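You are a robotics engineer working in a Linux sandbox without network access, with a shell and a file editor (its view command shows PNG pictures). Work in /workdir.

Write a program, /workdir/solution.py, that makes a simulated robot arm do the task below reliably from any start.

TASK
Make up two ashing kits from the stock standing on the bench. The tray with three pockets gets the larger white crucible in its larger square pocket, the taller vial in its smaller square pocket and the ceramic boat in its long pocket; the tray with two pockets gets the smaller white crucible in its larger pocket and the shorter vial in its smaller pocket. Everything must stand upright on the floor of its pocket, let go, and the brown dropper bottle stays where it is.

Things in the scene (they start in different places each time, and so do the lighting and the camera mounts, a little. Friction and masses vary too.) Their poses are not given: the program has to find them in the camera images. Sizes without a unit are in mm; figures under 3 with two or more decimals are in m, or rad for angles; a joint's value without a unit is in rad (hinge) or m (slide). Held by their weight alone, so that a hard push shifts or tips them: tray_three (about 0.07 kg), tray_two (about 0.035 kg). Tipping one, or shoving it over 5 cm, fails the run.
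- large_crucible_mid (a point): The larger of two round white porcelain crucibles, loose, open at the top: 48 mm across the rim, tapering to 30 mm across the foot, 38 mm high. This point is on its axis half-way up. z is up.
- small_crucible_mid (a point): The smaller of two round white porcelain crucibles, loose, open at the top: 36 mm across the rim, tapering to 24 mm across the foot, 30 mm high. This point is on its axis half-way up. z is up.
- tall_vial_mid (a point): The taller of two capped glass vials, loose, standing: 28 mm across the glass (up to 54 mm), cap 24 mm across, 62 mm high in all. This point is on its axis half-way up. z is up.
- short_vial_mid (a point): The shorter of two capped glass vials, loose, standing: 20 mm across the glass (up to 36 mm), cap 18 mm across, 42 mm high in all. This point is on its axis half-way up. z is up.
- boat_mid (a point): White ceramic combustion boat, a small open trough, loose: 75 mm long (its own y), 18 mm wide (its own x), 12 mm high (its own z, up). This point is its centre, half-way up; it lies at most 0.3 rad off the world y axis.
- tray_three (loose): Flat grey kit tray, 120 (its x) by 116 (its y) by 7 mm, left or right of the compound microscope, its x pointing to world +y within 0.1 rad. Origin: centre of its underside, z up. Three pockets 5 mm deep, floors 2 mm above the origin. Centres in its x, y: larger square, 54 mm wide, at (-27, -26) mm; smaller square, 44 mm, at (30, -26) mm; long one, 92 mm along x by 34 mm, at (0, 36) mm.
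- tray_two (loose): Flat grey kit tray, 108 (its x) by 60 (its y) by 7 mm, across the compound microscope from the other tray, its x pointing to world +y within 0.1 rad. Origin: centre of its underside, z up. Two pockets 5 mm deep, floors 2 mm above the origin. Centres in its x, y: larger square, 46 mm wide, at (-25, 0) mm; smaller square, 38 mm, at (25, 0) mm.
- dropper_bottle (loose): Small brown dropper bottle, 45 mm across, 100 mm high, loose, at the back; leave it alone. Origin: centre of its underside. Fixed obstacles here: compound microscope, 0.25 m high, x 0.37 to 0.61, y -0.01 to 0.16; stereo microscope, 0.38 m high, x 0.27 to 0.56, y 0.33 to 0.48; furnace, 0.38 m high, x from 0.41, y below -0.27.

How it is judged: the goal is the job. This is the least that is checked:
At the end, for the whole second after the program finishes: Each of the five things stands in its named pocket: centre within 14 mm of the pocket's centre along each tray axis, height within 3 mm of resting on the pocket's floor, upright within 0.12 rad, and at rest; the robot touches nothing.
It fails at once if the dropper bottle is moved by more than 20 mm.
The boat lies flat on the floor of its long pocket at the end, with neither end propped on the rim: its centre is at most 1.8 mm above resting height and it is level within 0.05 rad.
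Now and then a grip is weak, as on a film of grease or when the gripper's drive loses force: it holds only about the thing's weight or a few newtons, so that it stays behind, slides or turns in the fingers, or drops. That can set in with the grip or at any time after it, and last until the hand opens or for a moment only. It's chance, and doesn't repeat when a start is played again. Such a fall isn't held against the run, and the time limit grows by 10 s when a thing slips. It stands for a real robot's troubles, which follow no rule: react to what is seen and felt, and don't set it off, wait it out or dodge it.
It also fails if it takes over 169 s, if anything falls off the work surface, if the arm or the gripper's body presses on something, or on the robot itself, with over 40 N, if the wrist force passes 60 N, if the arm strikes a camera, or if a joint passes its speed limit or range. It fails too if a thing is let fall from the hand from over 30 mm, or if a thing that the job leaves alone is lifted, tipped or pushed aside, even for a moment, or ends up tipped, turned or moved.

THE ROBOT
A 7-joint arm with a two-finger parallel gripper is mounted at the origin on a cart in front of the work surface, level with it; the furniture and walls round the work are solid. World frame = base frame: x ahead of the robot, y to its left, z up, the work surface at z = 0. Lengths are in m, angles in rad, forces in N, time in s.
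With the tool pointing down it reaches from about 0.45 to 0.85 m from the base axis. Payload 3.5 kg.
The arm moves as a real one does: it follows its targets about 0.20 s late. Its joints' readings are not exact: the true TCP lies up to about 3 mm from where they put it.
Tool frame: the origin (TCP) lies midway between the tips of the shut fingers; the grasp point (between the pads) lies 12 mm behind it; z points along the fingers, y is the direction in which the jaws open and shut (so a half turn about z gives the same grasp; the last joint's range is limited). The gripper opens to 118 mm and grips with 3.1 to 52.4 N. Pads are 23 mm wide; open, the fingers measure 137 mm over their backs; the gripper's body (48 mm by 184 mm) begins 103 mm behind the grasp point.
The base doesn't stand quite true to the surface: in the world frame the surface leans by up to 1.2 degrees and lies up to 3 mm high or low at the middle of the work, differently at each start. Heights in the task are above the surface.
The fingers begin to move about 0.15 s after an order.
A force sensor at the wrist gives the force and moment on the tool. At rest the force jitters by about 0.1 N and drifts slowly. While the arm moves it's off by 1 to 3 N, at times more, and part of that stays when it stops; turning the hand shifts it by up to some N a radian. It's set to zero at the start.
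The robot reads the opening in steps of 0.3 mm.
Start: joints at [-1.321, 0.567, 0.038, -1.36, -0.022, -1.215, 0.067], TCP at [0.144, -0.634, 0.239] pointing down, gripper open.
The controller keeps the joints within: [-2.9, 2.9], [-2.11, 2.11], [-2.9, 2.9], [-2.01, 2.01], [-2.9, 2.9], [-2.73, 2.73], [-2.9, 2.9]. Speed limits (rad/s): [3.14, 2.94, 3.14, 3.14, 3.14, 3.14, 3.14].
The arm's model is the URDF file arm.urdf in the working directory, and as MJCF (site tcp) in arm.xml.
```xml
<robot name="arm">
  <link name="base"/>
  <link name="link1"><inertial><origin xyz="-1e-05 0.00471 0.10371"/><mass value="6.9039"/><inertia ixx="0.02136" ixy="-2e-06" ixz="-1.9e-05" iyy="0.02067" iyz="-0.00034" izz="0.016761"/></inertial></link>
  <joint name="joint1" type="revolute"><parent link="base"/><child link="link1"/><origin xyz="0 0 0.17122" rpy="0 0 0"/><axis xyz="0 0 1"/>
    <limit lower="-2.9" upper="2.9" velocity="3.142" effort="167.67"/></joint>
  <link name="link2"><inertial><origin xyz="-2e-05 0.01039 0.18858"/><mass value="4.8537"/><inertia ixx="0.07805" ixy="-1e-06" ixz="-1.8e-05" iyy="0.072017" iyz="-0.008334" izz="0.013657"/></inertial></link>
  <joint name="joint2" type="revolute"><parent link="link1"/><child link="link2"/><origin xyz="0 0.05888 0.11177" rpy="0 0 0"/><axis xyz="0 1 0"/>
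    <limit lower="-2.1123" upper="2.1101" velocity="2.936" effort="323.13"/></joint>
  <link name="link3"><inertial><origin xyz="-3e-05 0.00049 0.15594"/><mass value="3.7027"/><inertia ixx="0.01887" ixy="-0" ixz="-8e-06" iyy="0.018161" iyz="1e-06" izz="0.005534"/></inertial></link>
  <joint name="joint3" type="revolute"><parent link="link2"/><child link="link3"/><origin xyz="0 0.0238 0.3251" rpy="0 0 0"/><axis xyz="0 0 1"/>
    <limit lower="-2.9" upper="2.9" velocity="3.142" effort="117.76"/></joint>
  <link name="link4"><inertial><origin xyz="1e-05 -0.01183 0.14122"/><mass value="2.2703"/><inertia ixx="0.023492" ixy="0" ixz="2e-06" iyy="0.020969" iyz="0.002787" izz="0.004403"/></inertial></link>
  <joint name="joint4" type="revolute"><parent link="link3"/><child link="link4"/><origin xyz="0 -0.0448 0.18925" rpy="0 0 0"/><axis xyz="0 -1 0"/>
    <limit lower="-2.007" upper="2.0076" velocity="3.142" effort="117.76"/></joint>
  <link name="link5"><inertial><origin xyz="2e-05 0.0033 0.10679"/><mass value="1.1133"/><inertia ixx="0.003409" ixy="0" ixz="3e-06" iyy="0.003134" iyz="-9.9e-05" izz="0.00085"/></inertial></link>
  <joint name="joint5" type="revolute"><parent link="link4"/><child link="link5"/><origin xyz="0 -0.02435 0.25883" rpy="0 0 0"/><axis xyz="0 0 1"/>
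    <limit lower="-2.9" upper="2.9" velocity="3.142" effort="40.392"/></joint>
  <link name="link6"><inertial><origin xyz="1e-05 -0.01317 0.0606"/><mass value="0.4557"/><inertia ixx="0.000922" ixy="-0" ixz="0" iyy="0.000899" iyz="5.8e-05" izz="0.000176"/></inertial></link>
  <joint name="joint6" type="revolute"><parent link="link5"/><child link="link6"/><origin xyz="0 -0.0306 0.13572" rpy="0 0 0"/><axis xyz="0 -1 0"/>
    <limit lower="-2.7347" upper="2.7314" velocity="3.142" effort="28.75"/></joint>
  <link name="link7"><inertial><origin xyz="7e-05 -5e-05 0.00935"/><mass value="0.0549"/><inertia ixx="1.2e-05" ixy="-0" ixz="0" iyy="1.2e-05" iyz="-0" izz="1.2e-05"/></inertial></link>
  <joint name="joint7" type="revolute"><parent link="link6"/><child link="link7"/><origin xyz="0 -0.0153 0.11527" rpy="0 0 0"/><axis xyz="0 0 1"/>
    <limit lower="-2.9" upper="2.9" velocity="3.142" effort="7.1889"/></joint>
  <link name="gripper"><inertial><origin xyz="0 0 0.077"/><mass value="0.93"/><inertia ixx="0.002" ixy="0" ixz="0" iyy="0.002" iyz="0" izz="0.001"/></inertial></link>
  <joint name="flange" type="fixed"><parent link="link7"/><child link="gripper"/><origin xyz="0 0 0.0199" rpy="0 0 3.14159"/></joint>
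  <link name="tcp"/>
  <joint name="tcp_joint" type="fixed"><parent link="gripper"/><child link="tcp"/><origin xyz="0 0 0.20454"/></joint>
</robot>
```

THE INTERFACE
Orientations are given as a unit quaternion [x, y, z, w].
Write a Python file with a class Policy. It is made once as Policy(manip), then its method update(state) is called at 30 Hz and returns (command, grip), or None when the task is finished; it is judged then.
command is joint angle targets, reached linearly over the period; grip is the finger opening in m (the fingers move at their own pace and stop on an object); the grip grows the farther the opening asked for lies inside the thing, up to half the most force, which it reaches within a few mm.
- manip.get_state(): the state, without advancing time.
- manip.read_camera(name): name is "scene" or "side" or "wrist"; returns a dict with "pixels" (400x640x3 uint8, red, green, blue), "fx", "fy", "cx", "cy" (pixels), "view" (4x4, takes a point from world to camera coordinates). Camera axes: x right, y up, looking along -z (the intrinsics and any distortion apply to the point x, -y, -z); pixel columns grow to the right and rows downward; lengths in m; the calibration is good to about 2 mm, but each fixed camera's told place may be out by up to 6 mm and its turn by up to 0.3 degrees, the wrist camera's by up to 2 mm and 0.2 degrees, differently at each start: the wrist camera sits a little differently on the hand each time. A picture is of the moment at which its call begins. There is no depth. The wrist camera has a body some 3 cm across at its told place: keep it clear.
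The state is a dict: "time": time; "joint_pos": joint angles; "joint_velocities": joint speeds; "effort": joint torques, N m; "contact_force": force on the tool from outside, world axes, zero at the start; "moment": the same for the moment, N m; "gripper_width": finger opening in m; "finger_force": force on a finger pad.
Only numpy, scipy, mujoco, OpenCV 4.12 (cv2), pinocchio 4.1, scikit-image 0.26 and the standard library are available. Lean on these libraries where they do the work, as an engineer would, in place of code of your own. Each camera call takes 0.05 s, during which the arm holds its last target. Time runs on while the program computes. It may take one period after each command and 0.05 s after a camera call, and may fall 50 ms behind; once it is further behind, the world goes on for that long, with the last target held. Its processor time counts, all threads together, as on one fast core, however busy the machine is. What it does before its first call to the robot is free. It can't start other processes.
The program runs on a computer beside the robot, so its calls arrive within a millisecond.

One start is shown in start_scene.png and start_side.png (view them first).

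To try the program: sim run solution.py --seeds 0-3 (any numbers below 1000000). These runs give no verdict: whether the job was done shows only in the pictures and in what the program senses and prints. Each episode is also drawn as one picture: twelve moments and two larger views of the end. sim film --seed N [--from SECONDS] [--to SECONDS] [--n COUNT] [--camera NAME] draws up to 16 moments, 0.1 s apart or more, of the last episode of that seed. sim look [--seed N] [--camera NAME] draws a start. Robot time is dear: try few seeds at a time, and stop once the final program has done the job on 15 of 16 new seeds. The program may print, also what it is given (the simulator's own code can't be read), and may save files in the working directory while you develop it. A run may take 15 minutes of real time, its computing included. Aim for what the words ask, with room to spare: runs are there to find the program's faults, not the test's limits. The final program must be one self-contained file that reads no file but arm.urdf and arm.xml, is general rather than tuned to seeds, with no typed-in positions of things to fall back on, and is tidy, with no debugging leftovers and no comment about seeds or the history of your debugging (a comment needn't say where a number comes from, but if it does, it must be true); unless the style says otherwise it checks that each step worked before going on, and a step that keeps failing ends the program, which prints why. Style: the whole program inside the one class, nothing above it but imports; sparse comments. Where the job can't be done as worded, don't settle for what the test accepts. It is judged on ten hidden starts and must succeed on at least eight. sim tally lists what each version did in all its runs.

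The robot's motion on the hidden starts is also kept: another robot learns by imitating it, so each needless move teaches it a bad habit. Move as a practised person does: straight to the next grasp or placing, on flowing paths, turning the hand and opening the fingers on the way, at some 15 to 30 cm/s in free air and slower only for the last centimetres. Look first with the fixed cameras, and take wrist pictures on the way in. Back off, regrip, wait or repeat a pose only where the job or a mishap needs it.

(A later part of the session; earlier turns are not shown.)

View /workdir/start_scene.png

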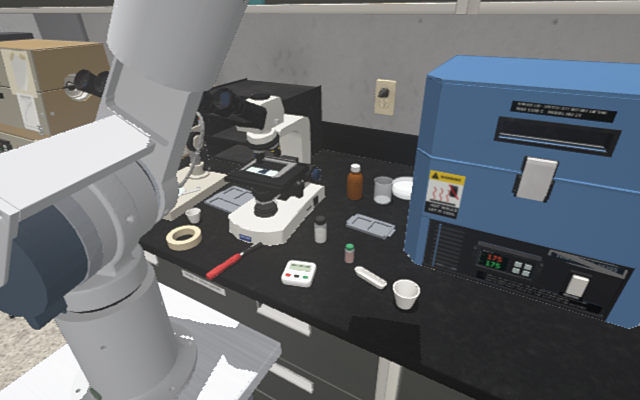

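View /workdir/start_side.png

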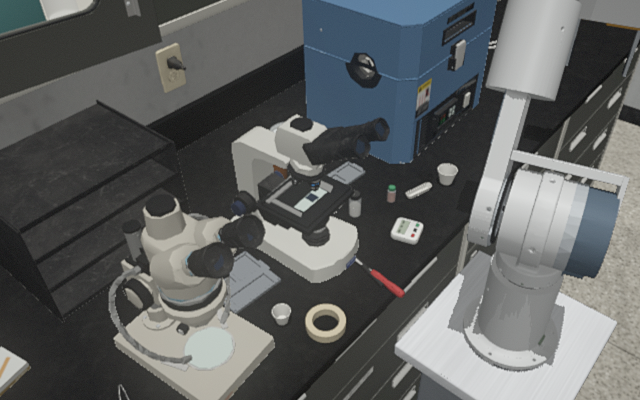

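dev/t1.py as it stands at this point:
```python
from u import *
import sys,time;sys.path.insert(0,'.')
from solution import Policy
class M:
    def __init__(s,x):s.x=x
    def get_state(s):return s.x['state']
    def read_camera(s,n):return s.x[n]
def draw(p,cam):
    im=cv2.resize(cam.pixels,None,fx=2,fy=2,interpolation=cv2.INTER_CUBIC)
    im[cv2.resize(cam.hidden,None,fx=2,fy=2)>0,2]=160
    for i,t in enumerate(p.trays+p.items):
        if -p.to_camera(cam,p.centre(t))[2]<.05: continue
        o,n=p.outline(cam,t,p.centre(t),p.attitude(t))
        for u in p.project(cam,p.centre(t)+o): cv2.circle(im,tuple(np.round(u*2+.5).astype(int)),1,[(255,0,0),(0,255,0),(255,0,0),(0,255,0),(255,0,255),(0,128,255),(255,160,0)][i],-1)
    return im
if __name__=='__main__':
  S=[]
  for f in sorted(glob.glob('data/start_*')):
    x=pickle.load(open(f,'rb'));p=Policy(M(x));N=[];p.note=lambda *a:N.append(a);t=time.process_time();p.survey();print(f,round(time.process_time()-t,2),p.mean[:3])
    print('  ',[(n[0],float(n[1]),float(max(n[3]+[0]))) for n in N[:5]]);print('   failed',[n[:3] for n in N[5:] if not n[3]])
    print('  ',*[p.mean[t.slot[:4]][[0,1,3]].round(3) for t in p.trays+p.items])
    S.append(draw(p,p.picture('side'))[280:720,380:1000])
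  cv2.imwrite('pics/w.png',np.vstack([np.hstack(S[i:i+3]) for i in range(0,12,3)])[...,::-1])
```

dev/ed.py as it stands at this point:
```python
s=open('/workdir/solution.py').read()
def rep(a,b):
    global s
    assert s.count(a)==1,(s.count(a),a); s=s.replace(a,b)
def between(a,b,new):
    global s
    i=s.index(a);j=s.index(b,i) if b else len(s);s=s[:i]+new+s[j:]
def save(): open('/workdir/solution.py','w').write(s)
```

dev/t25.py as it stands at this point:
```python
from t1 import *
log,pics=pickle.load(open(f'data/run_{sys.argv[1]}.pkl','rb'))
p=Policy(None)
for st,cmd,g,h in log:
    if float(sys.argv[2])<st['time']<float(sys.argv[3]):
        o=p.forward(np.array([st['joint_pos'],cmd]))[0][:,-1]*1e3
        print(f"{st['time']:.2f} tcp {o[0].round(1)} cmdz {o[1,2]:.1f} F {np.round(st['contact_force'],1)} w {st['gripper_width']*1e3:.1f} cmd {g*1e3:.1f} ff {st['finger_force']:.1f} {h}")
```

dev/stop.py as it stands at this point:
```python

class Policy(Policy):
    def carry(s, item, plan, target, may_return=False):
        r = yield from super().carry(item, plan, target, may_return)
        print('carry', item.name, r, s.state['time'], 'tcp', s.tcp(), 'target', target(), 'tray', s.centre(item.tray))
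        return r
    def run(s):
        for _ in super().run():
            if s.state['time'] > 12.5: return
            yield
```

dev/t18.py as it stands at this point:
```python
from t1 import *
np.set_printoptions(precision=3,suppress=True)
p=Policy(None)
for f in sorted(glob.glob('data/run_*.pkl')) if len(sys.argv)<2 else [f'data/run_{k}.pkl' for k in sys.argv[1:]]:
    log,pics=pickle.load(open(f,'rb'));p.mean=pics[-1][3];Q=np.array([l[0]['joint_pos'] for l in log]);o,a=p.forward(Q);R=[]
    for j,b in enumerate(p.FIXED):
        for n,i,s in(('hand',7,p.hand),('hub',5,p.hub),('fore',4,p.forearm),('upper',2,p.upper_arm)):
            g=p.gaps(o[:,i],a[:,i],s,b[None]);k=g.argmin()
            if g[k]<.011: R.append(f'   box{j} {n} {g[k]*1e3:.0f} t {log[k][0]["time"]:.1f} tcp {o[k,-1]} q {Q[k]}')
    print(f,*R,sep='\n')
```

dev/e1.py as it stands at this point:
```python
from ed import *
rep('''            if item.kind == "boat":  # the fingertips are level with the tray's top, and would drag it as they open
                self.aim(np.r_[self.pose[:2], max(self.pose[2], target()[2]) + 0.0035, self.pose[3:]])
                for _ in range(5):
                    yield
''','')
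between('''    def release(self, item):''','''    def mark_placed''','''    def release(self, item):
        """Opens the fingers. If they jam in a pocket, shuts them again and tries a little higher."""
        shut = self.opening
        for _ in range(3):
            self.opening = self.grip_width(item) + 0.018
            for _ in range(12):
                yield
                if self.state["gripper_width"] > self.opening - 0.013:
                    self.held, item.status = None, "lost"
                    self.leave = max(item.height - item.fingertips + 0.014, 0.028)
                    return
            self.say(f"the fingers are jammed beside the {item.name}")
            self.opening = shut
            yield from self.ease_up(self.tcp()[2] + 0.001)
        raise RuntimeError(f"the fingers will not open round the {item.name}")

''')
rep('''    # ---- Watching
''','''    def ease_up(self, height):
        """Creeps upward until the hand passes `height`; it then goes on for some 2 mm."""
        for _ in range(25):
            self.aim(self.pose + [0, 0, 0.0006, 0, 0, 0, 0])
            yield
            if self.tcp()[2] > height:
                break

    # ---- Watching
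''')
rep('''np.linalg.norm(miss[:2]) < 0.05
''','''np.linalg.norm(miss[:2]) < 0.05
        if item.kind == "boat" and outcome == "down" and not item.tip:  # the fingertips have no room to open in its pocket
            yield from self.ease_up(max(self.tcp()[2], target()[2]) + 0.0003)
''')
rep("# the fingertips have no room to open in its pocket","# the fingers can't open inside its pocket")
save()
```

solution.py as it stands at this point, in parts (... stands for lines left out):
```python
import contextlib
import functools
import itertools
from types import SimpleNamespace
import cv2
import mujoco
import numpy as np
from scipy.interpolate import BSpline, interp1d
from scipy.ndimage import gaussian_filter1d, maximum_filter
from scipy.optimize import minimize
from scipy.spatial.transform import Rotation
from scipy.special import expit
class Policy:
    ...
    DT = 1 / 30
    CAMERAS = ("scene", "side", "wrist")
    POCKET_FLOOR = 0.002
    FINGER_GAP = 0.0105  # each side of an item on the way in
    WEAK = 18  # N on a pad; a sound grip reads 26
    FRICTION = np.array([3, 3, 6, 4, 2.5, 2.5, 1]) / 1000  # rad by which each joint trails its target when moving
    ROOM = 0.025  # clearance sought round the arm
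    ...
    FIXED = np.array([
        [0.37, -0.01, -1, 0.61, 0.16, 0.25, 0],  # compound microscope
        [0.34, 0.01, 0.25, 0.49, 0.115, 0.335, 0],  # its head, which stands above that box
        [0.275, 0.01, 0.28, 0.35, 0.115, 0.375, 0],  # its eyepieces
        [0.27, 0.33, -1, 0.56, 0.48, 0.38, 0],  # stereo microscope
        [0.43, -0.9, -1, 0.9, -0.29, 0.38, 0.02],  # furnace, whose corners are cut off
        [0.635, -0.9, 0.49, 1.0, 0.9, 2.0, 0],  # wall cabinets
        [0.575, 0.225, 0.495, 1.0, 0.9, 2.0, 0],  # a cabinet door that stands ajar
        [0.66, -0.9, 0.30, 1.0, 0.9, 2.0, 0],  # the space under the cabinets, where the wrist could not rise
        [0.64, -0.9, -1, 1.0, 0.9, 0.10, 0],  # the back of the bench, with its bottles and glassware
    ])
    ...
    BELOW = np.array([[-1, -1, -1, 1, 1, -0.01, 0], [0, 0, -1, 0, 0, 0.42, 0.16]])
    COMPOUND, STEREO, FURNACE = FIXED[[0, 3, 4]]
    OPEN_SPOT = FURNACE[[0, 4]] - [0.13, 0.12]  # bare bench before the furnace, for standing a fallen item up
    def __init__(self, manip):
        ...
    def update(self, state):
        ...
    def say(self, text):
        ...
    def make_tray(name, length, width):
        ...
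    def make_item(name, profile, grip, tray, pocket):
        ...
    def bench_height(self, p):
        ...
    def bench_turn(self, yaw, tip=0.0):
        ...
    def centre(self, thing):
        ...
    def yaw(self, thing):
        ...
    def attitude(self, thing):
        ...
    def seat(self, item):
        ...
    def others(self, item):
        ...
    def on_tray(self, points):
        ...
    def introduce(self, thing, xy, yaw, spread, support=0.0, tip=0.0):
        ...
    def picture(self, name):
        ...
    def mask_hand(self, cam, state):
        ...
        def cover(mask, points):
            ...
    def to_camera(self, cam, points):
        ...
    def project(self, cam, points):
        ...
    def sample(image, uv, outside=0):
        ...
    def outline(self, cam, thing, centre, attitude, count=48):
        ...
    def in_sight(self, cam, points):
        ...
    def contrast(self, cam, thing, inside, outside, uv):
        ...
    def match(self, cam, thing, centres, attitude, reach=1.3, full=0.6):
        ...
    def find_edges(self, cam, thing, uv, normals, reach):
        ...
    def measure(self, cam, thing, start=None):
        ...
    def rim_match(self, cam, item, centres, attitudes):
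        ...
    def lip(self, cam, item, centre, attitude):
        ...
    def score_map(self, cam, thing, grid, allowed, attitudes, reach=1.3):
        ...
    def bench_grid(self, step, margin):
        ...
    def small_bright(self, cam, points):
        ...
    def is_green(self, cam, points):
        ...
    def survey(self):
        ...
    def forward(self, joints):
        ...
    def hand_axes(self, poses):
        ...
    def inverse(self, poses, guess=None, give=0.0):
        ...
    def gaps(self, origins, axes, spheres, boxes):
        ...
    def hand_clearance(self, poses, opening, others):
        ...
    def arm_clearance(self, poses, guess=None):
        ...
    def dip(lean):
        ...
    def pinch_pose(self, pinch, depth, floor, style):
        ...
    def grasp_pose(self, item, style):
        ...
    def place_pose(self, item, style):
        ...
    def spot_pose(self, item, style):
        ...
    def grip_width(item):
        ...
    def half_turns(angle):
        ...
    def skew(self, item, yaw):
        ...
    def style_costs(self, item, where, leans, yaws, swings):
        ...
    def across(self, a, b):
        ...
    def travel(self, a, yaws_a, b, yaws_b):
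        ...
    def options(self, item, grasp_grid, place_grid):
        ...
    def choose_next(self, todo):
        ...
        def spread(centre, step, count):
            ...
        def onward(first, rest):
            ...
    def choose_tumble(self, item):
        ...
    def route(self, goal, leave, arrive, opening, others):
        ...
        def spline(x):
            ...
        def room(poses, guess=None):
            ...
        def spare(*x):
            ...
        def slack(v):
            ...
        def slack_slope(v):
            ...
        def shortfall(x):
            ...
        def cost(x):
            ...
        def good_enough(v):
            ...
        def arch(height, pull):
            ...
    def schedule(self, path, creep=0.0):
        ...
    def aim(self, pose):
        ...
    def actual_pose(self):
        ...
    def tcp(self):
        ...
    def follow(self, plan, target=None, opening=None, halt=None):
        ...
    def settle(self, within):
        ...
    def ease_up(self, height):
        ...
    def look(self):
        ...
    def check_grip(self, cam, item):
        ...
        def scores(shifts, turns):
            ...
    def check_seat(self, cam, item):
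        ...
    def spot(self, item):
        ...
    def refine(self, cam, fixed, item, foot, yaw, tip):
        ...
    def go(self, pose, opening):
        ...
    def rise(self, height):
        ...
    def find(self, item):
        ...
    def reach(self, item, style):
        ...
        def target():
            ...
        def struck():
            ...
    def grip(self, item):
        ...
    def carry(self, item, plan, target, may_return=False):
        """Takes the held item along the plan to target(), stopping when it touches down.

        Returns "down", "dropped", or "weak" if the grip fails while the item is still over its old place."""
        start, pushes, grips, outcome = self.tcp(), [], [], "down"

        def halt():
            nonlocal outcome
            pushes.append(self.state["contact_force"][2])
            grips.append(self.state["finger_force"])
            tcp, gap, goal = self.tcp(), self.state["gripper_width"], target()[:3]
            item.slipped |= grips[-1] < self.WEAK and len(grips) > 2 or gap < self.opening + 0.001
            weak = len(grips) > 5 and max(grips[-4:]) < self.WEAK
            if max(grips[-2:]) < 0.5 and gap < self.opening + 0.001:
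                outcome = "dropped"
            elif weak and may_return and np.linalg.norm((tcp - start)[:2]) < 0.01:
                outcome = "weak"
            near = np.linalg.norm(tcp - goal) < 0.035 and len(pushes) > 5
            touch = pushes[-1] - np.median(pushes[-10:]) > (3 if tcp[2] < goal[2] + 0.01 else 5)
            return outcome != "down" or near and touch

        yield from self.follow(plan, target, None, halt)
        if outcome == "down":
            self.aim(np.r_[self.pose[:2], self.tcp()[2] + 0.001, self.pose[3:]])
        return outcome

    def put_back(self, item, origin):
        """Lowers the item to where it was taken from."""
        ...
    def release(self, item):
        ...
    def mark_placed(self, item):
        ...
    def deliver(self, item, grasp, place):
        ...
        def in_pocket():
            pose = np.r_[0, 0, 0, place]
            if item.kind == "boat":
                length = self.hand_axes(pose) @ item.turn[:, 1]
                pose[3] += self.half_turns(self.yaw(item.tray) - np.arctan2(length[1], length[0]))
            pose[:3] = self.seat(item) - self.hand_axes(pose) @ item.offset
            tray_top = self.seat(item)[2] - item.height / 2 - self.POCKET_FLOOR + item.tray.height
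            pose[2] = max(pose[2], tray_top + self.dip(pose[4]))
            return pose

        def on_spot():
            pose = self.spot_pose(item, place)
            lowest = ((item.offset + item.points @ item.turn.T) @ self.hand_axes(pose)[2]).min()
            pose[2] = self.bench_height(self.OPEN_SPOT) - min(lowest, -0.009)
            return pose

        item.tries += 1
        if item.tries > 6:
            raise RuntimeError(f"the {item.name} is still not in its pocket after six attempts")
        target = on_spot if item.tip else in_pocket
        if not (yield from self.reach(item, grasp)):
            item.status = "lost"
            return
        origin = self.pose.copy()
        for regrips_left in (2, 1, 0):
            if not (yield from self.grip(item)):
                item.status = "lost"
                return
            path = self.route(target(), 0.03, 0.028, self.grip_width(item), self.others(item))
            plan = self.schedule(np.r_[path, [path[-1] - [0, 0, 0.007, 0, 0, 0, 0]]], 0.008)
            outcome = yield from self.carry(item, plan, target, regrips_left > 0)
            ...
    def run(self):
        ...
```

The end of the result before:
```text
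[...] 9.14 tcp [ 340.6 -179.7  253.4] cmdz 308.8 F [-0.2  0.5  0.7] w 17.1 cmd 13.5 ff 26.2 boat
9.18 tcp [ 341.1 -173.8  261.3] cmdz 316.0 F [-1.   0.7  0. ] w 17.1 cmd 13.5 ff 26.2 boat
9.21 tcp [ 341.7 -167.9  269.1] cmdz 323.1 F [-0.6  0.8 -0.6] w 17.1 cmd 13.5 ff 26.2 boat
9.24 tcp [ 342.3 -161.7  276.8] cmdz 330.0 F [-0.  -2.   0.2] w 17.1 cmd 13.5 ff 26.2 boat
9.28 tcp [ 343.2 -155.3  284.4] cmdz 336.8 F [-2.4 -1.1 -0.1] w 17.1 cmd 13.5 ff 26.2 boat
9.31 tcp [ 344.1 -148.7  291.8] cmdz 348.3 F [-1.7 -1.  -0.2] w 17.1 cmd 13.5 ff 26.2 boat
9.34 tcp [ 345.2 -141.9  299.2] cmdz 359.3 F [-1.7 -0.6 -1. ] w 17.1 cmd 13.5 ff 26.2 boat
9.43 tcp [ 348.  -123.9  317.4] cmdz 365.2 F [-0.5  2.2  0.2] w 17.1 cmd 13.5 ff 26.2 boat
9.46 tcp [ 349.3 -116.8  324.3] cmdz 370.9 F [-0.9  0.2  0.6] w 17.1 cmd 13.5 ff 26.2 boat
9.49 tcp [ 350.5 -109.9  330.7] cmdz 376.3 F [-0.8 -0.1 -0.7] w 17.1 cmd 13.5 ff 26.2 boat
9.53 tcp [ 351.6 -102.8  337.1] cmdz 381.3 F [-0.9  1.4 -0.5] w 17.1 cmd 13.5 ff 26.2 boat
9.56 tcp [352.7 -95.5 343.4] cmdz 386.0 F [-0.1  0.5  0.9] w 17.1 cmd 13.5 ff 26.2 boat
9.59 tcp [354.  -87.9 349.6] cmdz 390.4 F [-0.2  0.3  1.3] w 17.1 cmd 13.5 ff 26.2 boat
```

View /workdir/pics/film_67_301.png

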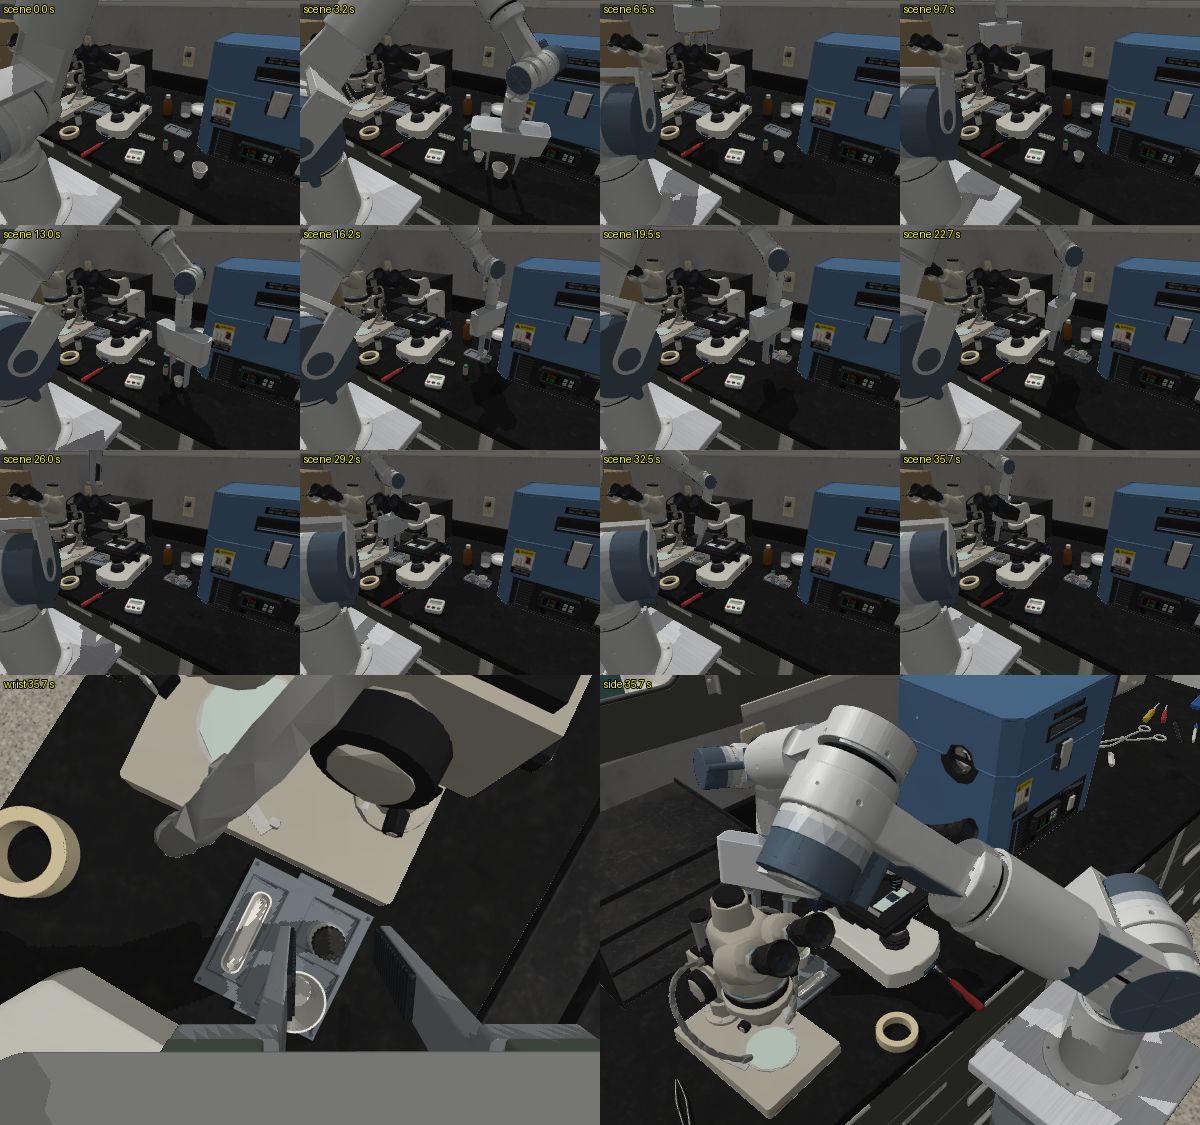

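```bash
cd /workdir && sed -i "s/if s.state\['time'\] > 12.5: return/if s.items[4].status in ('placed','seated') and s.tcp()[2] > 0.1: return/" dev/stop.py
cat > dev/t25.py <<'EOF'
from t1 import *
log,pics=pickle.load(open(f'data/run_{sys.argv[1]}.pkl','rb'))
p=Policy(None)
k=max(i for i,l in enumerate(log) if l[3]=='boat')
for st,cmd,g,h in log[k-int(sys.argv[2]):k+6]:
        o=p.forward(np.array([st['joint_pos'],cmd]))[0][:,-1]*1e3
        print(f"{st['time']:.2f} tcp {o[0].round(1)} cmdz {o[1,2]:.1f} F {np.round(st['contact_force'],1)} w {st['gripper_width']*1e3:.1f} cmd {g*1e3:.1f} ff {st['finger_force']:.1f} {h}")
EOF
cat solution.py dev/tail.py dev/stop.py > dev/logged.py; sim run dev/logged.py --seeds 302; python3 dev/t25.py 53860 26
cat solution.py dev/tail.py dev/stop.py dev/jam.py > dev/logged.py; sim run dev/logged.py --seeds 302; python3 dev/t25.py 53860 50
```

```text
seed 302: ran (14.94 s, 0.88 s of it while the program computed)
  peaks (forces smoothed over 0.04 s; joint_speed as a share of its limit): {'wrist_N': 7.99, 'joint_speed': 0.54}
  printed:
    carry boat weak 4.1333 tcp [ 0.341  -0.3169  0.0336] target [ 0.4457  0.2442  0.009   1.5869 -0.195   0.     -0.49  ] tray [0.4818 0.244  0.0041]
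      4.1 s: the grip on the boat is weak; setting it down
    carry boat down 6.5833 tcp [ 0.3432 -0.3198  0.0035] target [ 0.3429 -0.3203  0.0037  0.706  -0.238   0.     -0.73  ] tray [0.482  0.2444 0.0035]
    carry boat down 12.1167 tcp [0.4461 0.2453 0.0098] target [ 0.4458  0.2455  0.0088  1.5799 -0.195   0.     -0.49  ] tray [0.4808 0.2442 0.004 ]
     13.1 s: the boat is seen 2 mm off the middle of its pocket
    key 53860
seed 302 drawn, picture: /workdir/pics/film_70_302.png
1 run
11.78 tcp [446.7 244.4  15.1] cmdz 9.7 F [-1.1 -0.4 -0.6] w 17.1 cmd 13.5 ff 26.2 boat
11.82 tcp [446.5 244.6  14.1] cmdz 9.5 F [-0.6 -0.2 -0.5] w 17.1 cmd 13.5 ff 26.2 boat
11.85 tcp [446.5 244.8  13.3] cmdz 9.4 F [-0.6 -0.2 -0.5] w 17.1 cmd 13.5 ff 26.2 boat
11.88 tcp [446.4 244.9  12.6] cmdz 9.2 F [-0.6 -0.3 -0.8] w 17.1 cmd 13.5 ff 26.2 boat
11.92 tcp [446.3 245.   12. ] cmdz 9.0 F [-0.  -0.2 -0.1] w 17.1 cmd 13.5 ff 26.2 boat
11.95 tcp [446.2 245.1  11.5] cmdz 8.8 F [-0.2  0.1 -0.5] w 17.1 cmd 13.5 ff 26.2 boat
11.98 tcp [446.2 245.1  11. ] cmdz 8.6 F [-0.5  0.1 -0.1] w 17.1 cmd 13.5 ff 26.2 boat
12.02 tcp [446.1 245.2  10.7] cmdz 8.4 F [-0.5  0.1 -0.2] w 17.1 cmd 13.5 ff 26.2 boat
12.05 tcp [446.1 245.3  10.3] cmdz 8.2 F [-0.8 -0.1 -0.2] w 17.1 cmd 13.5 ff 26.2 boat
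12.08 tcp [446.1 245.3  10. ] cmdz 8.0 F [-1.2 -0.2  0.7] w 17.1 cmd 13.5 ff 26.4 boat
12.12 tcp [446.1 245.3   9.8] cmdz 12.9 F [-1.1 -0.6  3.5] w 17.1 cmd 13.5 ff 27.2 boat
12.15 tcp [446.1 245.3   9.6] cmdz 12.5 F [-1.4 -0.7  6.4] w 17.1 cmd 13.5 ff 28.1 boat
12.18 tcp [446.1 245.3   9.5] cmdz 13.1 F [-1.3 -0.8  8.3] w 17.1 cmd 13.5 ff 28.8 boat
12.22 tcp [446.1 245.3   9.5] cmdz 13.7 F [-1.4 -0.9  8.2] w 17.1 cmd 13.5 ff 28.7 boat
12.25 tcp [446.1 245.3   9.5] cmdz 14.3 F [-1.4 -0.7  8.2] w 17.1 cmd 13.5 ff 28.7 boat
12.28 tcp [446.1 245.3   9.5] cmdz 14.9 F [-1.6 -0.8  8.3] w 17.1 cmd 13.5 ff 28.7 boat
12.32 tcp [446.1 245.3   9.4] cmdz 15.5 F [-1.5 -0.3  8.3] w 17.1 cmd 13.5 ff 28.6 boat
12.35 tcp [446.1 245.3   9.5] cmdz 16.1 F [-0.6  1.7  6.9] w 17.1 cmd 13.5 ff 28.1 boat
12.38 tcp [446.1 244.9   9.7] cmdz 16.7 F [-1.   0.5  4. ] w 17.1 cmd 13.5 ff 27.1 boat
12.42 tcp [446.1 244.6  10. ] cmdz 17.3 F [-0.5  0.6  0.6] w 17.1 cmd 13.5 ff 26.3 boat
12.45 tcp [446.2 244.1  10.5] cmdz 16.8 F [-0.9  0.  -0.6] w 17.1 cmd 36.0 ff 26.2 boat
12.48 tcp [446.3 243.8  11.1] cmdz 16.8 F [-0.8  0.3 -1.1] w 17.1 cmd 36.0 ff 26.2 boat
12.52 tcp [446.6 243.5  11.9] cmdz 16.8 F [-0.8  0.1 -1.1] w 17.1 cmd 36.0 ff 26.2 boat
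12.55 tcp [446.9 243.5  12.8] cmdz 16.8 F [-0.9  0.1 -0.7] w 17.1 cmd 36.0 ff 26.2 boat
12.58 tcp [447.1 243.4  13.6] cmdz 16.8 F [-0.7  0.3 -0.6] w 17.1 cmd 36.0 ff 26.2 boat
12.62 tcp [447.  243.5  14.4] cmdz 16.8 F [-0.8  0.3 -0.6] w 18.0 cmd 36.0 ff 0.6 boat
12.65 tcp [446.8 243.7  14.9] cmdz 16.8 F [-1.2  0.7 -0.3] w 22.1 cmd 36.0 ff 0.0 boat
12.68 tcp [446.8 243.8  15.4] cmdz 17.6 F [-0.6  0.6  0.1] w 28.0 cmd 36.0 ff 0.0 None
12.79 tcp [446.2 244.4  15.9] cmdz 18.6 F [-0.6  0.   0.1] w 35.1 cmd 36.0 ff 0.0 None
12.82 tcp [446.1 244.4  16. ] cmdz 20.5 F [-0.5  0.   0. ] w 35.5 cmd 36.0 ff 0.0 None
12.86 tcp [446.  244.4  16.1] cmdz 23.3 F [-0.7  0.   0. ] w 35.8 cmd 36.0 ff 0.0 None
12.89 tcp [445.9 244.3  16.3] cmdz 27.2 F [-0.7 -0.1 -0. ] w 35.8 cmd 36.0 ff 0.0 None
seed 302: ran (14.36 s, 0.41 s of it while the program computed)
  peaks (forces smoothed over 0.04 s; joint_speed as a share of its limit): {'wrist_N': 22.29, 'joint_speed': 0.54}
  printed:
    carry boat down 8.6083 tcp [0.4449 0.2447 0.0071] target [ 0.4446  0.2445  0.0093  1.5797 -0.195   0.     -0.49  ] tray [0.4806 0.244  0.0044]
    pressed [0.4449 0.2437 0.0048] [-0.0245  1.3132 21.9708]
     11.3 s: the fingers are jammed beside the boat
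     12.1 s: the fingers are jammed beside the boat
     12.7 s: the fingers are jammed beside the boat
     12.9 s: stopped, because the fingers will not open round the boat
    key 53860
seed 302 drawn, picture: /workdir/pics/film_71_302.png
1 run
11.21 tcp [444.9 243.7   4.8] cmdz 5.1 F [-0.5  1.2 21.7] w 16.8 cmd 36.0 ff 116.9 boat
11.24 tcp [444.9 243.7   4.8] cmdz 5.1 F [-0.4  1.1 21.7] w 16.8 cmd 36.0 ff 116.9 boat
11.28 tcp [444.9 243.7   4.8] cmdz 6.3 F [-0.3  1.2 21.7] w 16.8 cmd 13.5 ff 116.9 boat
11.31 tcp [444.9 243.7   4.8] cmdz 6.9 F [-0.4  1.1 21.7] w 16.8 cmd 13.5 ff 116.9 boat
11.34 tcp [444.9 243.7   4.8] cmdz 7.5 F [-0.4  1.1 21.7] w 16.8 cmd 13.5 ff 116.9 boat
11.38 tcp [444.9 243.7   4.8] cmdz 8.1 F [-0.4  1.1 21.6] w 16.8 cmd 13.5 ff 116.9 boat
11.41 tcp [444.9 243.7   4.8] cmdz 8.7 F [-0.3  1.2 21.7] w 16.8 cmd 13.5 ff 116.9 boat
11.44 tcp [444.9 243.7   4.8] cmdz 9.3 F [-0.3  1.2 21.7] w 16.8 cmd 13.5 ff 116.9 boat
11.47 tcp [444.9 243.7   4.8] cmdz 9.9 F [-0.5  1.1 21.7] w 16.8 cmd 13.5 ff 116.9 boat
11.51 tcp [444.9 243.7   4.8] cmdz 10.5 F [-0.3  1.1 21.5] w 16.8 cmd 13.5 ff 116.6 boat
11.54 tcp [444.9 243.6   4.9] cmdz 11.1 F [ 0.3  2.2 13.5] w 16.5 cmd 13.5 ff 127.9 boat
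11.57 tcp [444.7 243.3   4.9] cmdz 11.7 F [-0.1  0.9  2.9] w 16.5 cmd 13.5 ff 126.5 boat
11.61 tcp [444.6 242.8   5. ] cmdz 12.3 F [-0.3  0.4 -0.6] w 16.5 cmd 13.5 ff 125.4 boat
11.64 tcp [444.6 242.5   5.2] cmdz 12.9 F [-0.6  0.6 -0.9] w 16.5 cmd 13.5 ff 125.1 boat
11.68 tcp [444.7 242.1   5.6] cmdz 13.5 F [-0.4  0.2 -1.1] w 16.5 cmd 13.5 ff 125.1 boat
11.71 tcp [444.9 241.8   6.3] cmdz 12.9 F [-0.5 -0.1 -1.3] w 16.5 cmd 36.0 ff 125.1 boat
11.74 tcp [445.2 241.7   7.2] cmdz 12.9 F [-0.8 -0.  -1.2] w 16.5 cmd 36.0 ff 125.1 boat
11.78 tcp [445.5 241.6   8.2] cmdz 12.9 F [-0.9  0.  -1.1] w 16.5 cmd 36.0 ff 125.1 boat
11.81 tcp [445.6 241.6   9.1] cmdz 12.9 F [-0.3 -0.5 -0.7] w 16.5 cmd 36.0 ff 125.1 boat
11.84 tcp [445.4 241.8  10. ] cmdz 12.9 F [-0.3 -0.2 -1.3] w 16.5 cmd 36.0 ff 125.1 boat
11.88 tcp [445.3 241.9  10.7] cmdz 12.9 F [-0.8 -0.  -1.5] w 16.8 cmd 36.0 ff 116.7 boat
11.91 tcp [445.3 242.   11.2] cmdz 12.9 F [-0.3 -0.2 -0.7] w 16.8 cmd 36.0 ff 112.9 boat
11.94 tcp [445.2 242.1  11.6] cmdz 12.9 F [-0.2 -0.1 -1.2] w 16.8 cmd 36.0 ff 112.7 boat
11.97 tcp [445.1 242.1  11.8] cmdz 12.9 F [-0.5  0.  -1.2] w 16.8 cmd 36.0 ff 112.7 boat
12.01 tcp [445.  242.2  12. ] cmdz 12.9 F [-0.4  0.4 -1. ] w 16.8 cmd 36.0 ff 112.7 boat
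12.04 tcp [444.8 242.4  12.1] cmdz 12.9 F [-0.5 -0.1 -1. ] w 16.8 cmd 36.0 ff 112.7 boat
12.07 tcp [444.6 242.6  12.2] cmdz 12.9 F [-1.  -0.1 -1.1] w 16.8 cmd 36.0 ff 112.7 boat
12.11 tcp [444.5 242.8  12.2] cmdz 14.1 F [-1.  -0.2 -1.3] w 16.8 cmd 13.5 ff 112.7 boat
12.14 tcp [444.3 243.   12.3] cmdz 14.7 F [-1.   0.2 -1.1] w 16.8 cmd 13.5 ff 112.7 boat
12.18 tcp [444.2 243.2  12.3] cmdz 15.3 F [-0.9  0.2 -1.3] w 16.8 cmd 13.5 ff 112.7 boat
12.21 tcp [444.  243.3  12.4] cmdz 15.9 F [-0.7  0.2 -1. ] w 16.8 cmd 13.5 ff 112.7 boat
12.24 tcp [443.9 243.4  12.6] cmdz 16.5 F [-0.9  0.2 -0.9] w 16.8 cmd 13.5 ff 112.7 boat
12.28 tcp [443.8 243.5  13. ] cmdz 17.1 F [-1.2  0.3 -0.9] w 16.8 cmd 13.5 ff 112.7 boat
12.31 tcp [443.7 243.5  13.4] cmdz 16.5 F [-1.   0.2 -1.2] w 16.8 cmd 36.0 ff 112.7 boat
12.34 tcp [443.6 243.6  13.9] cmdz 16.5 F [-0.7  0.1 -1.1] w 16.8 cmd 36.0 ff 112.4 boat
12.38 tcp [443.6 243.7  14.5] cmdz 16.5 F [-0.8 -0.1 -0.7] w 16.5 cmd 36.0 ff 124.8 boat
12.41 tcp [443.6 243.8  15. ] cmdz 16.5 F [-0.7  0.3 -0.8] w 16.5 cmd 36.0 ff 125.1 boat
12.44 tcp [443.6 243.8  15.4] cmdz 16.5 F [-0.8  0.4 -1. ] w 16.5 cmd 36.0 ff 125.1 boat
12.47 tcp [443.5 243.9  15.7] cmdz 16.5 F [-0.8  0.5 -1.3] w 16.8 cmd 36.0 ff 116.7 boat
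12.51 tcp [443.5 243.9  15.9] cmdz 16.5 F [-0.8  0.2 -1.4] w 16.8 cmd 36.0 ff 112.9 boat
12.54 tcp [443.5 243.9  16. ] cmdz 16.5 F [-0.8  0.3 -1.4] w 16.8 cmd 36.0 ff 112.7 boat
12.57 tcp [443.4 243.9  16.1] cmdz 16.5 F [-0.7  0.3 -1.3] w 16.8 cmd 36.0 ff 112.7 boat
12.61 tcp [443.4 243.8  16.1] cmdz 16.5 F [-0.8  0.4 -1.3] w 16.8 cmd 36.0 ff 112.7 boat
12.64 tcp [443.4 243.8  16.1] cmdz 16.5 F [-0.8  0.4 -1.2] w 16.8 cmd 36.0 ff 112.7 boat
12.68 tcp [443.4 243.8  16.1] cmdz 16.5 F [-0.7  0.5 -1.3] w 16.8 cmd 36.0 ff 112.7 boat
12.71 tcp [443.4 243.8  16.1] cmdz 17.7 F [-0.7  0.3 -1.1] w 16.8 cmd 13.5 ff 112.7 boat
12.74 tcp [443.3 243.8  16.1] cmdz 18.3 F [-0.8  0.3 -1.1] w 16.8 cmd 13.5 ff 112.7 boat
12.78 tcp [443.5 243.8  16.1] cmdz 18.9 F [-0.8  0.1 -1.2] w 16.8 cmd 13.5 ff 112.7 boat
12.81 tcp [443.8 244.   16.3] cmdz 19.5 F [-0.5  0.1 -1. ] w 16.8 cmd 13.5 ff 112.7 boat
12.84 tcp [444.  244.1  16.5] cmdz 20.1 F [-0.5  0.2 -1. ] w 16.8 cmd 13.5 ff 112.7 boat
12.88 tcp [444.2 244.1  16.9] cmdz 20.7 F [-1.  -0.2 -1.4] w 16.8 cmd 13.5 ff 112.7 boat
```

```bash
cd /workdir && grep -h ' placed ' data/*.txt | awk '{print}' | sed 's/[][]/ /g' | awk '{n=NF; print $3,$4,$(n-2)*1000}' | sort | awk '{k=$1; a[k]=a[k]" "sprintf("%.1f",$3)} END{for(k in a)print k,a[k]}'; cat > dev/t26.py <<'EOF'
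from t1 import *
for f in glob.glob('data/run_*.pkl'):
    log,pics=pickle.load(open(f,'rb'))
    ks=[i for i,l in enumerate(log) if l[3]=='boat']
    if not ks: continue
    k=ks[-1];p=Policy(None)
    p.mean=[x[3] for x in pics if x[1]['time']<log[k][0]['time']][-1]
    L=log[k-40:k];o,a=p.forward(np.array([l[0]['joint_pos'] for l in L]));F=np.array([l[0]['contact_force'][2] for l in L])
    t=p.trays[0];top=p.centre(t)[2]+.0035+p.bench_height(o[-1,-1])-p.bench_height(p.centre(t))
    lean=np.arcsin(a[-1,-1,2,0]);i=np.argmax(F>np.median(F)+2.5)
    print(f,'lean %.2f'%lean,'corner above top at touch %.1f'%((o[i,-1,2]-p.dip(lean)-top)*1e3),'ffmax %.1f'%max(l[0]['finger_force'] for l in L),'Fmax %.1f'%F.max())
EOF
python3 dev/t26.py
```

```text
small  -0.5 -0.9 -0.9 -0.9 -2.0 -7.0 0.0 0.4 0.5 0.6 0.6 1.0 1.1 1.4 1.6 1.9 13.6 6.4 7.9
tall  -0.1 -1.2 -2.3 -2.8 -3.4 0.1 0.2 0.4 0.5 0.8 1.3 2.1 3.6 3.9 35.5 7.3
large  -1.2 -1.3 -1.5 -6.2 0.0 0.2 0.3 0.6 0.7 0.8 0.9 1.0 1.0 1.2 1.8 2.3 2.7 21.6 21.9 5.2 5.8
short  -0.2 -0.3 -0.4 -0.9 -1.1 -1.5 -1.9 -2.0 -2.7 -3.0 -3.9 0.1 0.1 0.6 1.7 1.8
boat  -0.2 -0.5 -0.5 -0.5 -0.7 0.2 0.5 0.6 0.7 0.9 1.8 2.3 3.4 5.0
data/run_11772.pkl lean 0.07 corner above top at touch 0.6 ffmax 26.2 Fmax 13.6
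data/run_56970.pkl lean 0.04 corner above top at touch 57.9 ffmax 26.2 Fmax 1.3
data/run_8908.pkl lean 0.14 corner above top at touch 0.8 ffmax 26.1 Fmax 13.2
data/run_92035.pkl lean 0.17 corner above top at touch -0.5 ffmax 26.0 Fmax 14.0
data/run_9045.pkl lean 0.18 corner above top at touch -0.0 ffmax 30.0 Fmax 5.5
data/run_31102.pkl lean 0.14 corner above top at touch 220.1 ffmax 26.2 Fmax 2.4
data/run_30752.pkl lean 0.20 corner above top at touch 0.4 ffmax 26.2 Fmax 14.1
data/run_29600.pkl lean 0.08 corner above top at touch 49.0 ffmax 25.5 Fmax 2.1
data/run_53860.pkl lean 0.19 corner above top at touch -4.6 ffmax 127.9 Fmax 13.5
data/run_3561.pkl lean 0.14 corner above top at touch 222.2 ffmax 25.7 Fmax 2.0
data/run_49635.pkl lean 0.19 corner above top at touch 186.8 ffmax 26.2 Fmax 1.3
data/run_97925.pkl lean -0.01 corner above top at touch 45.2 ffmax 26.2 Fmax 2.4
data/run_80142.pkl lean 0.18 corner above top at touch 294.8 ffmax 26.1 Fmax 1.7
```

```bash
cd /workdir && cp dev/v9.py solution.py && cat > dev/e1.py <<'EOF'
from ed import *
between('''        yield from self.follow(plan, target, None, halt)
        if outcome == "down":''','''        return outcome
''','''        if (yield from self.follow(plan, target, None, halt)):
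            yield from self.settle(0.002)
        elif outcome == "down":
            self.aim(np.r_[self.pose[:2], self.tcp()[2] + 0.001, self.pose[3:]])
            if item.kind == "boat":  # fingertips that rest on the tray would drag it as they open
                self.aim(self.pose + [0, 0, 0.004, 0, 0, 0, 0])
                for _ in range(7):
                    yield
''')
rep('''        for _ in range(5):
            yield

    def mark_placed''','''        for _ in range(30):
            yield
            if self.state["gripper_width"] > self.opening - 0.014:
                return
        raise RuntimeError(f"the fingers are jammed beside the {item.name}")

    def mark_placed''')
rep('''            pose[2] = max(pose[2], tray_top + self.dip(pose[4]))
''','''            # The fingertips would wedge in the boat's pocket, so it is let go just above the floor.
            pose[2] = max(pose[2], tray_top + self.dip(pose[4]) + 0.0025)
''')
rep('''            plan = self.schedule(np.r_[path, [path[-1] - [0, 0, 0.007, 0, 0, 0, 0]]], 0.008)
''','''            if item.kind == "boat" and not item.tip:
                plan = self.schedule(path)
            else:
                plan = self.schedule(np.r_[path, [path[-1] - [0, 0, 0.007, 0, 0, 0, 0]]], 0.008)
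''')
save()
EOF
python3 dev/e1.py; awk 'length>120' solution.py
cat solution.py dev/tail.py dev/stop.py > dev/logged.py; sim run dev/logged.py --seeds 302; python3 dev/t25.py 53860 24
```

```text
seed 302: ran (12.28 s, 0.72 s of it while the program computed)
  peaks (forces smoothed over 0.04 s; joint_speed as a share of its limit): {'wrist_N': 1.66, 'joint_speed': 0.54}
  printed:
    carry boat down 9.8083 tcp [0.4443 0.2447 0.0115] target [ 0.4445  0.2446  0.0117  1.5798 -0.195   0.     -0.49  ] tray [0.4805 0.2441 0.0044]
      9.8 s: the boat has slipped in the fingers
     10.8 s: the boat is seen 1 mm off the middle of its pocket
    key 53860
seed 302 drawn, picture: /workdir/pics/film_72_302.png
1 run
8.97 tcp [444.5 244.6  23.5] cmdz 19.9 F [ 0.1  0.2 -0.4] w 17.1 cmd 13.5 ff 26.2 boat
9.01 tcp [444.4 244.6  23. ] cmdz 19.4 F [-0.6 -0.2 -0.3] w 17.1 cmd 13.5 ff 26.2 boat
9.04 tcp [444.4 244.6  22.4] cmdz 18.8 F [-0.4  0.2 -0.6] w 17.1 cmd 13.5 ff 26.2 boat
9.07 tcp [444.4 244.6  21.9] cmdz 18.4 F [-0.4  0.3 -0.3] w 17.1 cmd 13.5 ff 26.2 boat
9.11 tcp [444.4 244.7  21.4] cmdz 17.8 F [-0.3  0.3 -0.2] w 17.1 cmd 13.5 ff 26.2 boat
9.14 tcp [444.4 244.7  20.8] cmdz 17.2 F [-0.8  0.2  0. ] w 17.1 cmd 13.5 ff 26.2 boat
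9.18 tcp [444.4 244.7  20.3] cmdz 16.7 F [-1.1  0.3 -0.2] w 17.1 cmd 13.5 ff 26.2 boat
9.21 tcp [444.4 244.7  19.7] cmdz 16.2 F [-0.8  0.6 -0.5] w 17.1 cmd 13.5 ff 26.2 boat
9.24 tcp [444.4 244.7  19.2] cmdz 15.7 F [-0.8 -0.3 -0.2] w 17.1 cmd 13.5 ff 26.2 boat
9.28 tcp [444.3 244.7  18.7] cmdz 15.2 F [-1.3 -0.1 -0.5] w 17.1 cmd 13.5 ff 26.2 boat
9.31 tcp [444.4 244.7  18.2] cmdz 14.6 F [-1.2 -0.1 -0.5] w 17.1 cmd 13.5 ff 26.2 boat
9.34 tcp [444.4 244.7  17.6] cmdz 14.1 F [-1.2  0.1 -0.6] w 17.1 cmd 13.5 ff 26.2 boat
9.38 tcp [444.4 244.7  17.1] cmdz 13.6 F [-0.7  0.  -0.2] w 17.1 cmd 13.5 ff 26.2 boat
9.41 tcp [444.4 244.7  16.6] cmdz 13.0 F [-0.6  0.1 -0.3] w 17.1 cmd 13.5 ff 26.2 boat
9.44 tcp [444.4 244.7  16. ] cmdz 12.5 F [-0.5  0.2 -0.2] w 17.1 cmd 13.5 ff 26.2 boat
9.47 tcp [444.4 244.7  15.5] cmdz 11.9 F [-0.6  0.2 -0.2] w 17.1 cmd 13.5 ff 26.2 boat
9.51 tcp [444.4 244.7  15. ] cmdz 11.5 F [-0.4  0.5 -0.7] w 17.1 cmd 13.5 ff 26.2 boat
9.54 tcp [444.3 244.7  14.4] cmdz 11.1 F [-0.3  0.7 -0.6] w 17.1 cmd 13.5 ff 26.2 boat
9.57 tcp [444.3 244.7  13.9] cmdz 11.2 F [-0.3 -0.1 -0.6] w 17.1 cmd 13.5 ff 26.2 boat
9.61 tcp [444.4 244.7  13.4] cmdz 11.3 F [-0.2  0.3 -0.2] w 17.1 cmd 13.5 ff 26.2 boat
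9.64 tcp [444.3 244.7  12.9] cmdz 11.6 F [-0.2  0.2 -0. ] w 17.1 cmd 13.5 ff 26.2 boat
9.68 tcp [444.3 244.7  12.4] cmdz 11.6 F [-0.7  0.3 -0.4] w 17.1 cmd 13.5 ff 26.2 boat
9.71 tcp [444.3 244.7  12. ] cmdz 11.7 F [-0.7  0.2 -0.5] w 17.1 cmd 13.5 ff 26.2 boat
9.74 tcp [444.3 244.6  11.7] cmdz 11.7 F [-0.2  0.2 -0.7] w 17.1 cmd 13.5 ff 26.2 boat
9.78 tcp [444.3 244.6  11.6] cmdz 11.6 F [-0.3  0.2 -0.8] w 17.1 cmd 13.5 ff 26.2 boat
9.81 tcp [444.3 244.7  11.5] cmdz 11.6 F [-0.2  0.2 -0.7] w 17.1 cmd 36.0 ff 26.2 None
9.84 tcp [444.3 244.7  11.6] cmdz 11.6 F [-0.4  0.1 -0.6] w 17.1 cmd 36.0 ff 26.2 None
9.88 tcp [444.3 244.7  11.6] cmdz 11.6 F [-0.4  0.1 -0.7] w 17.1 cmd 36.0 ff 26.2 None
9.91 tcp [444.4 244.7  11.6] cmdz 11.6 F [-0.3  0.2 -0.6] w 17.1 cmd 36.0 ff 26.2 None
9.94 tcp [444.4 244.7  11.6] cmdz 11.6 F [-0.4  0.2 -0.6] w 17.1 cmd 36.0 ff 26.2 None
```

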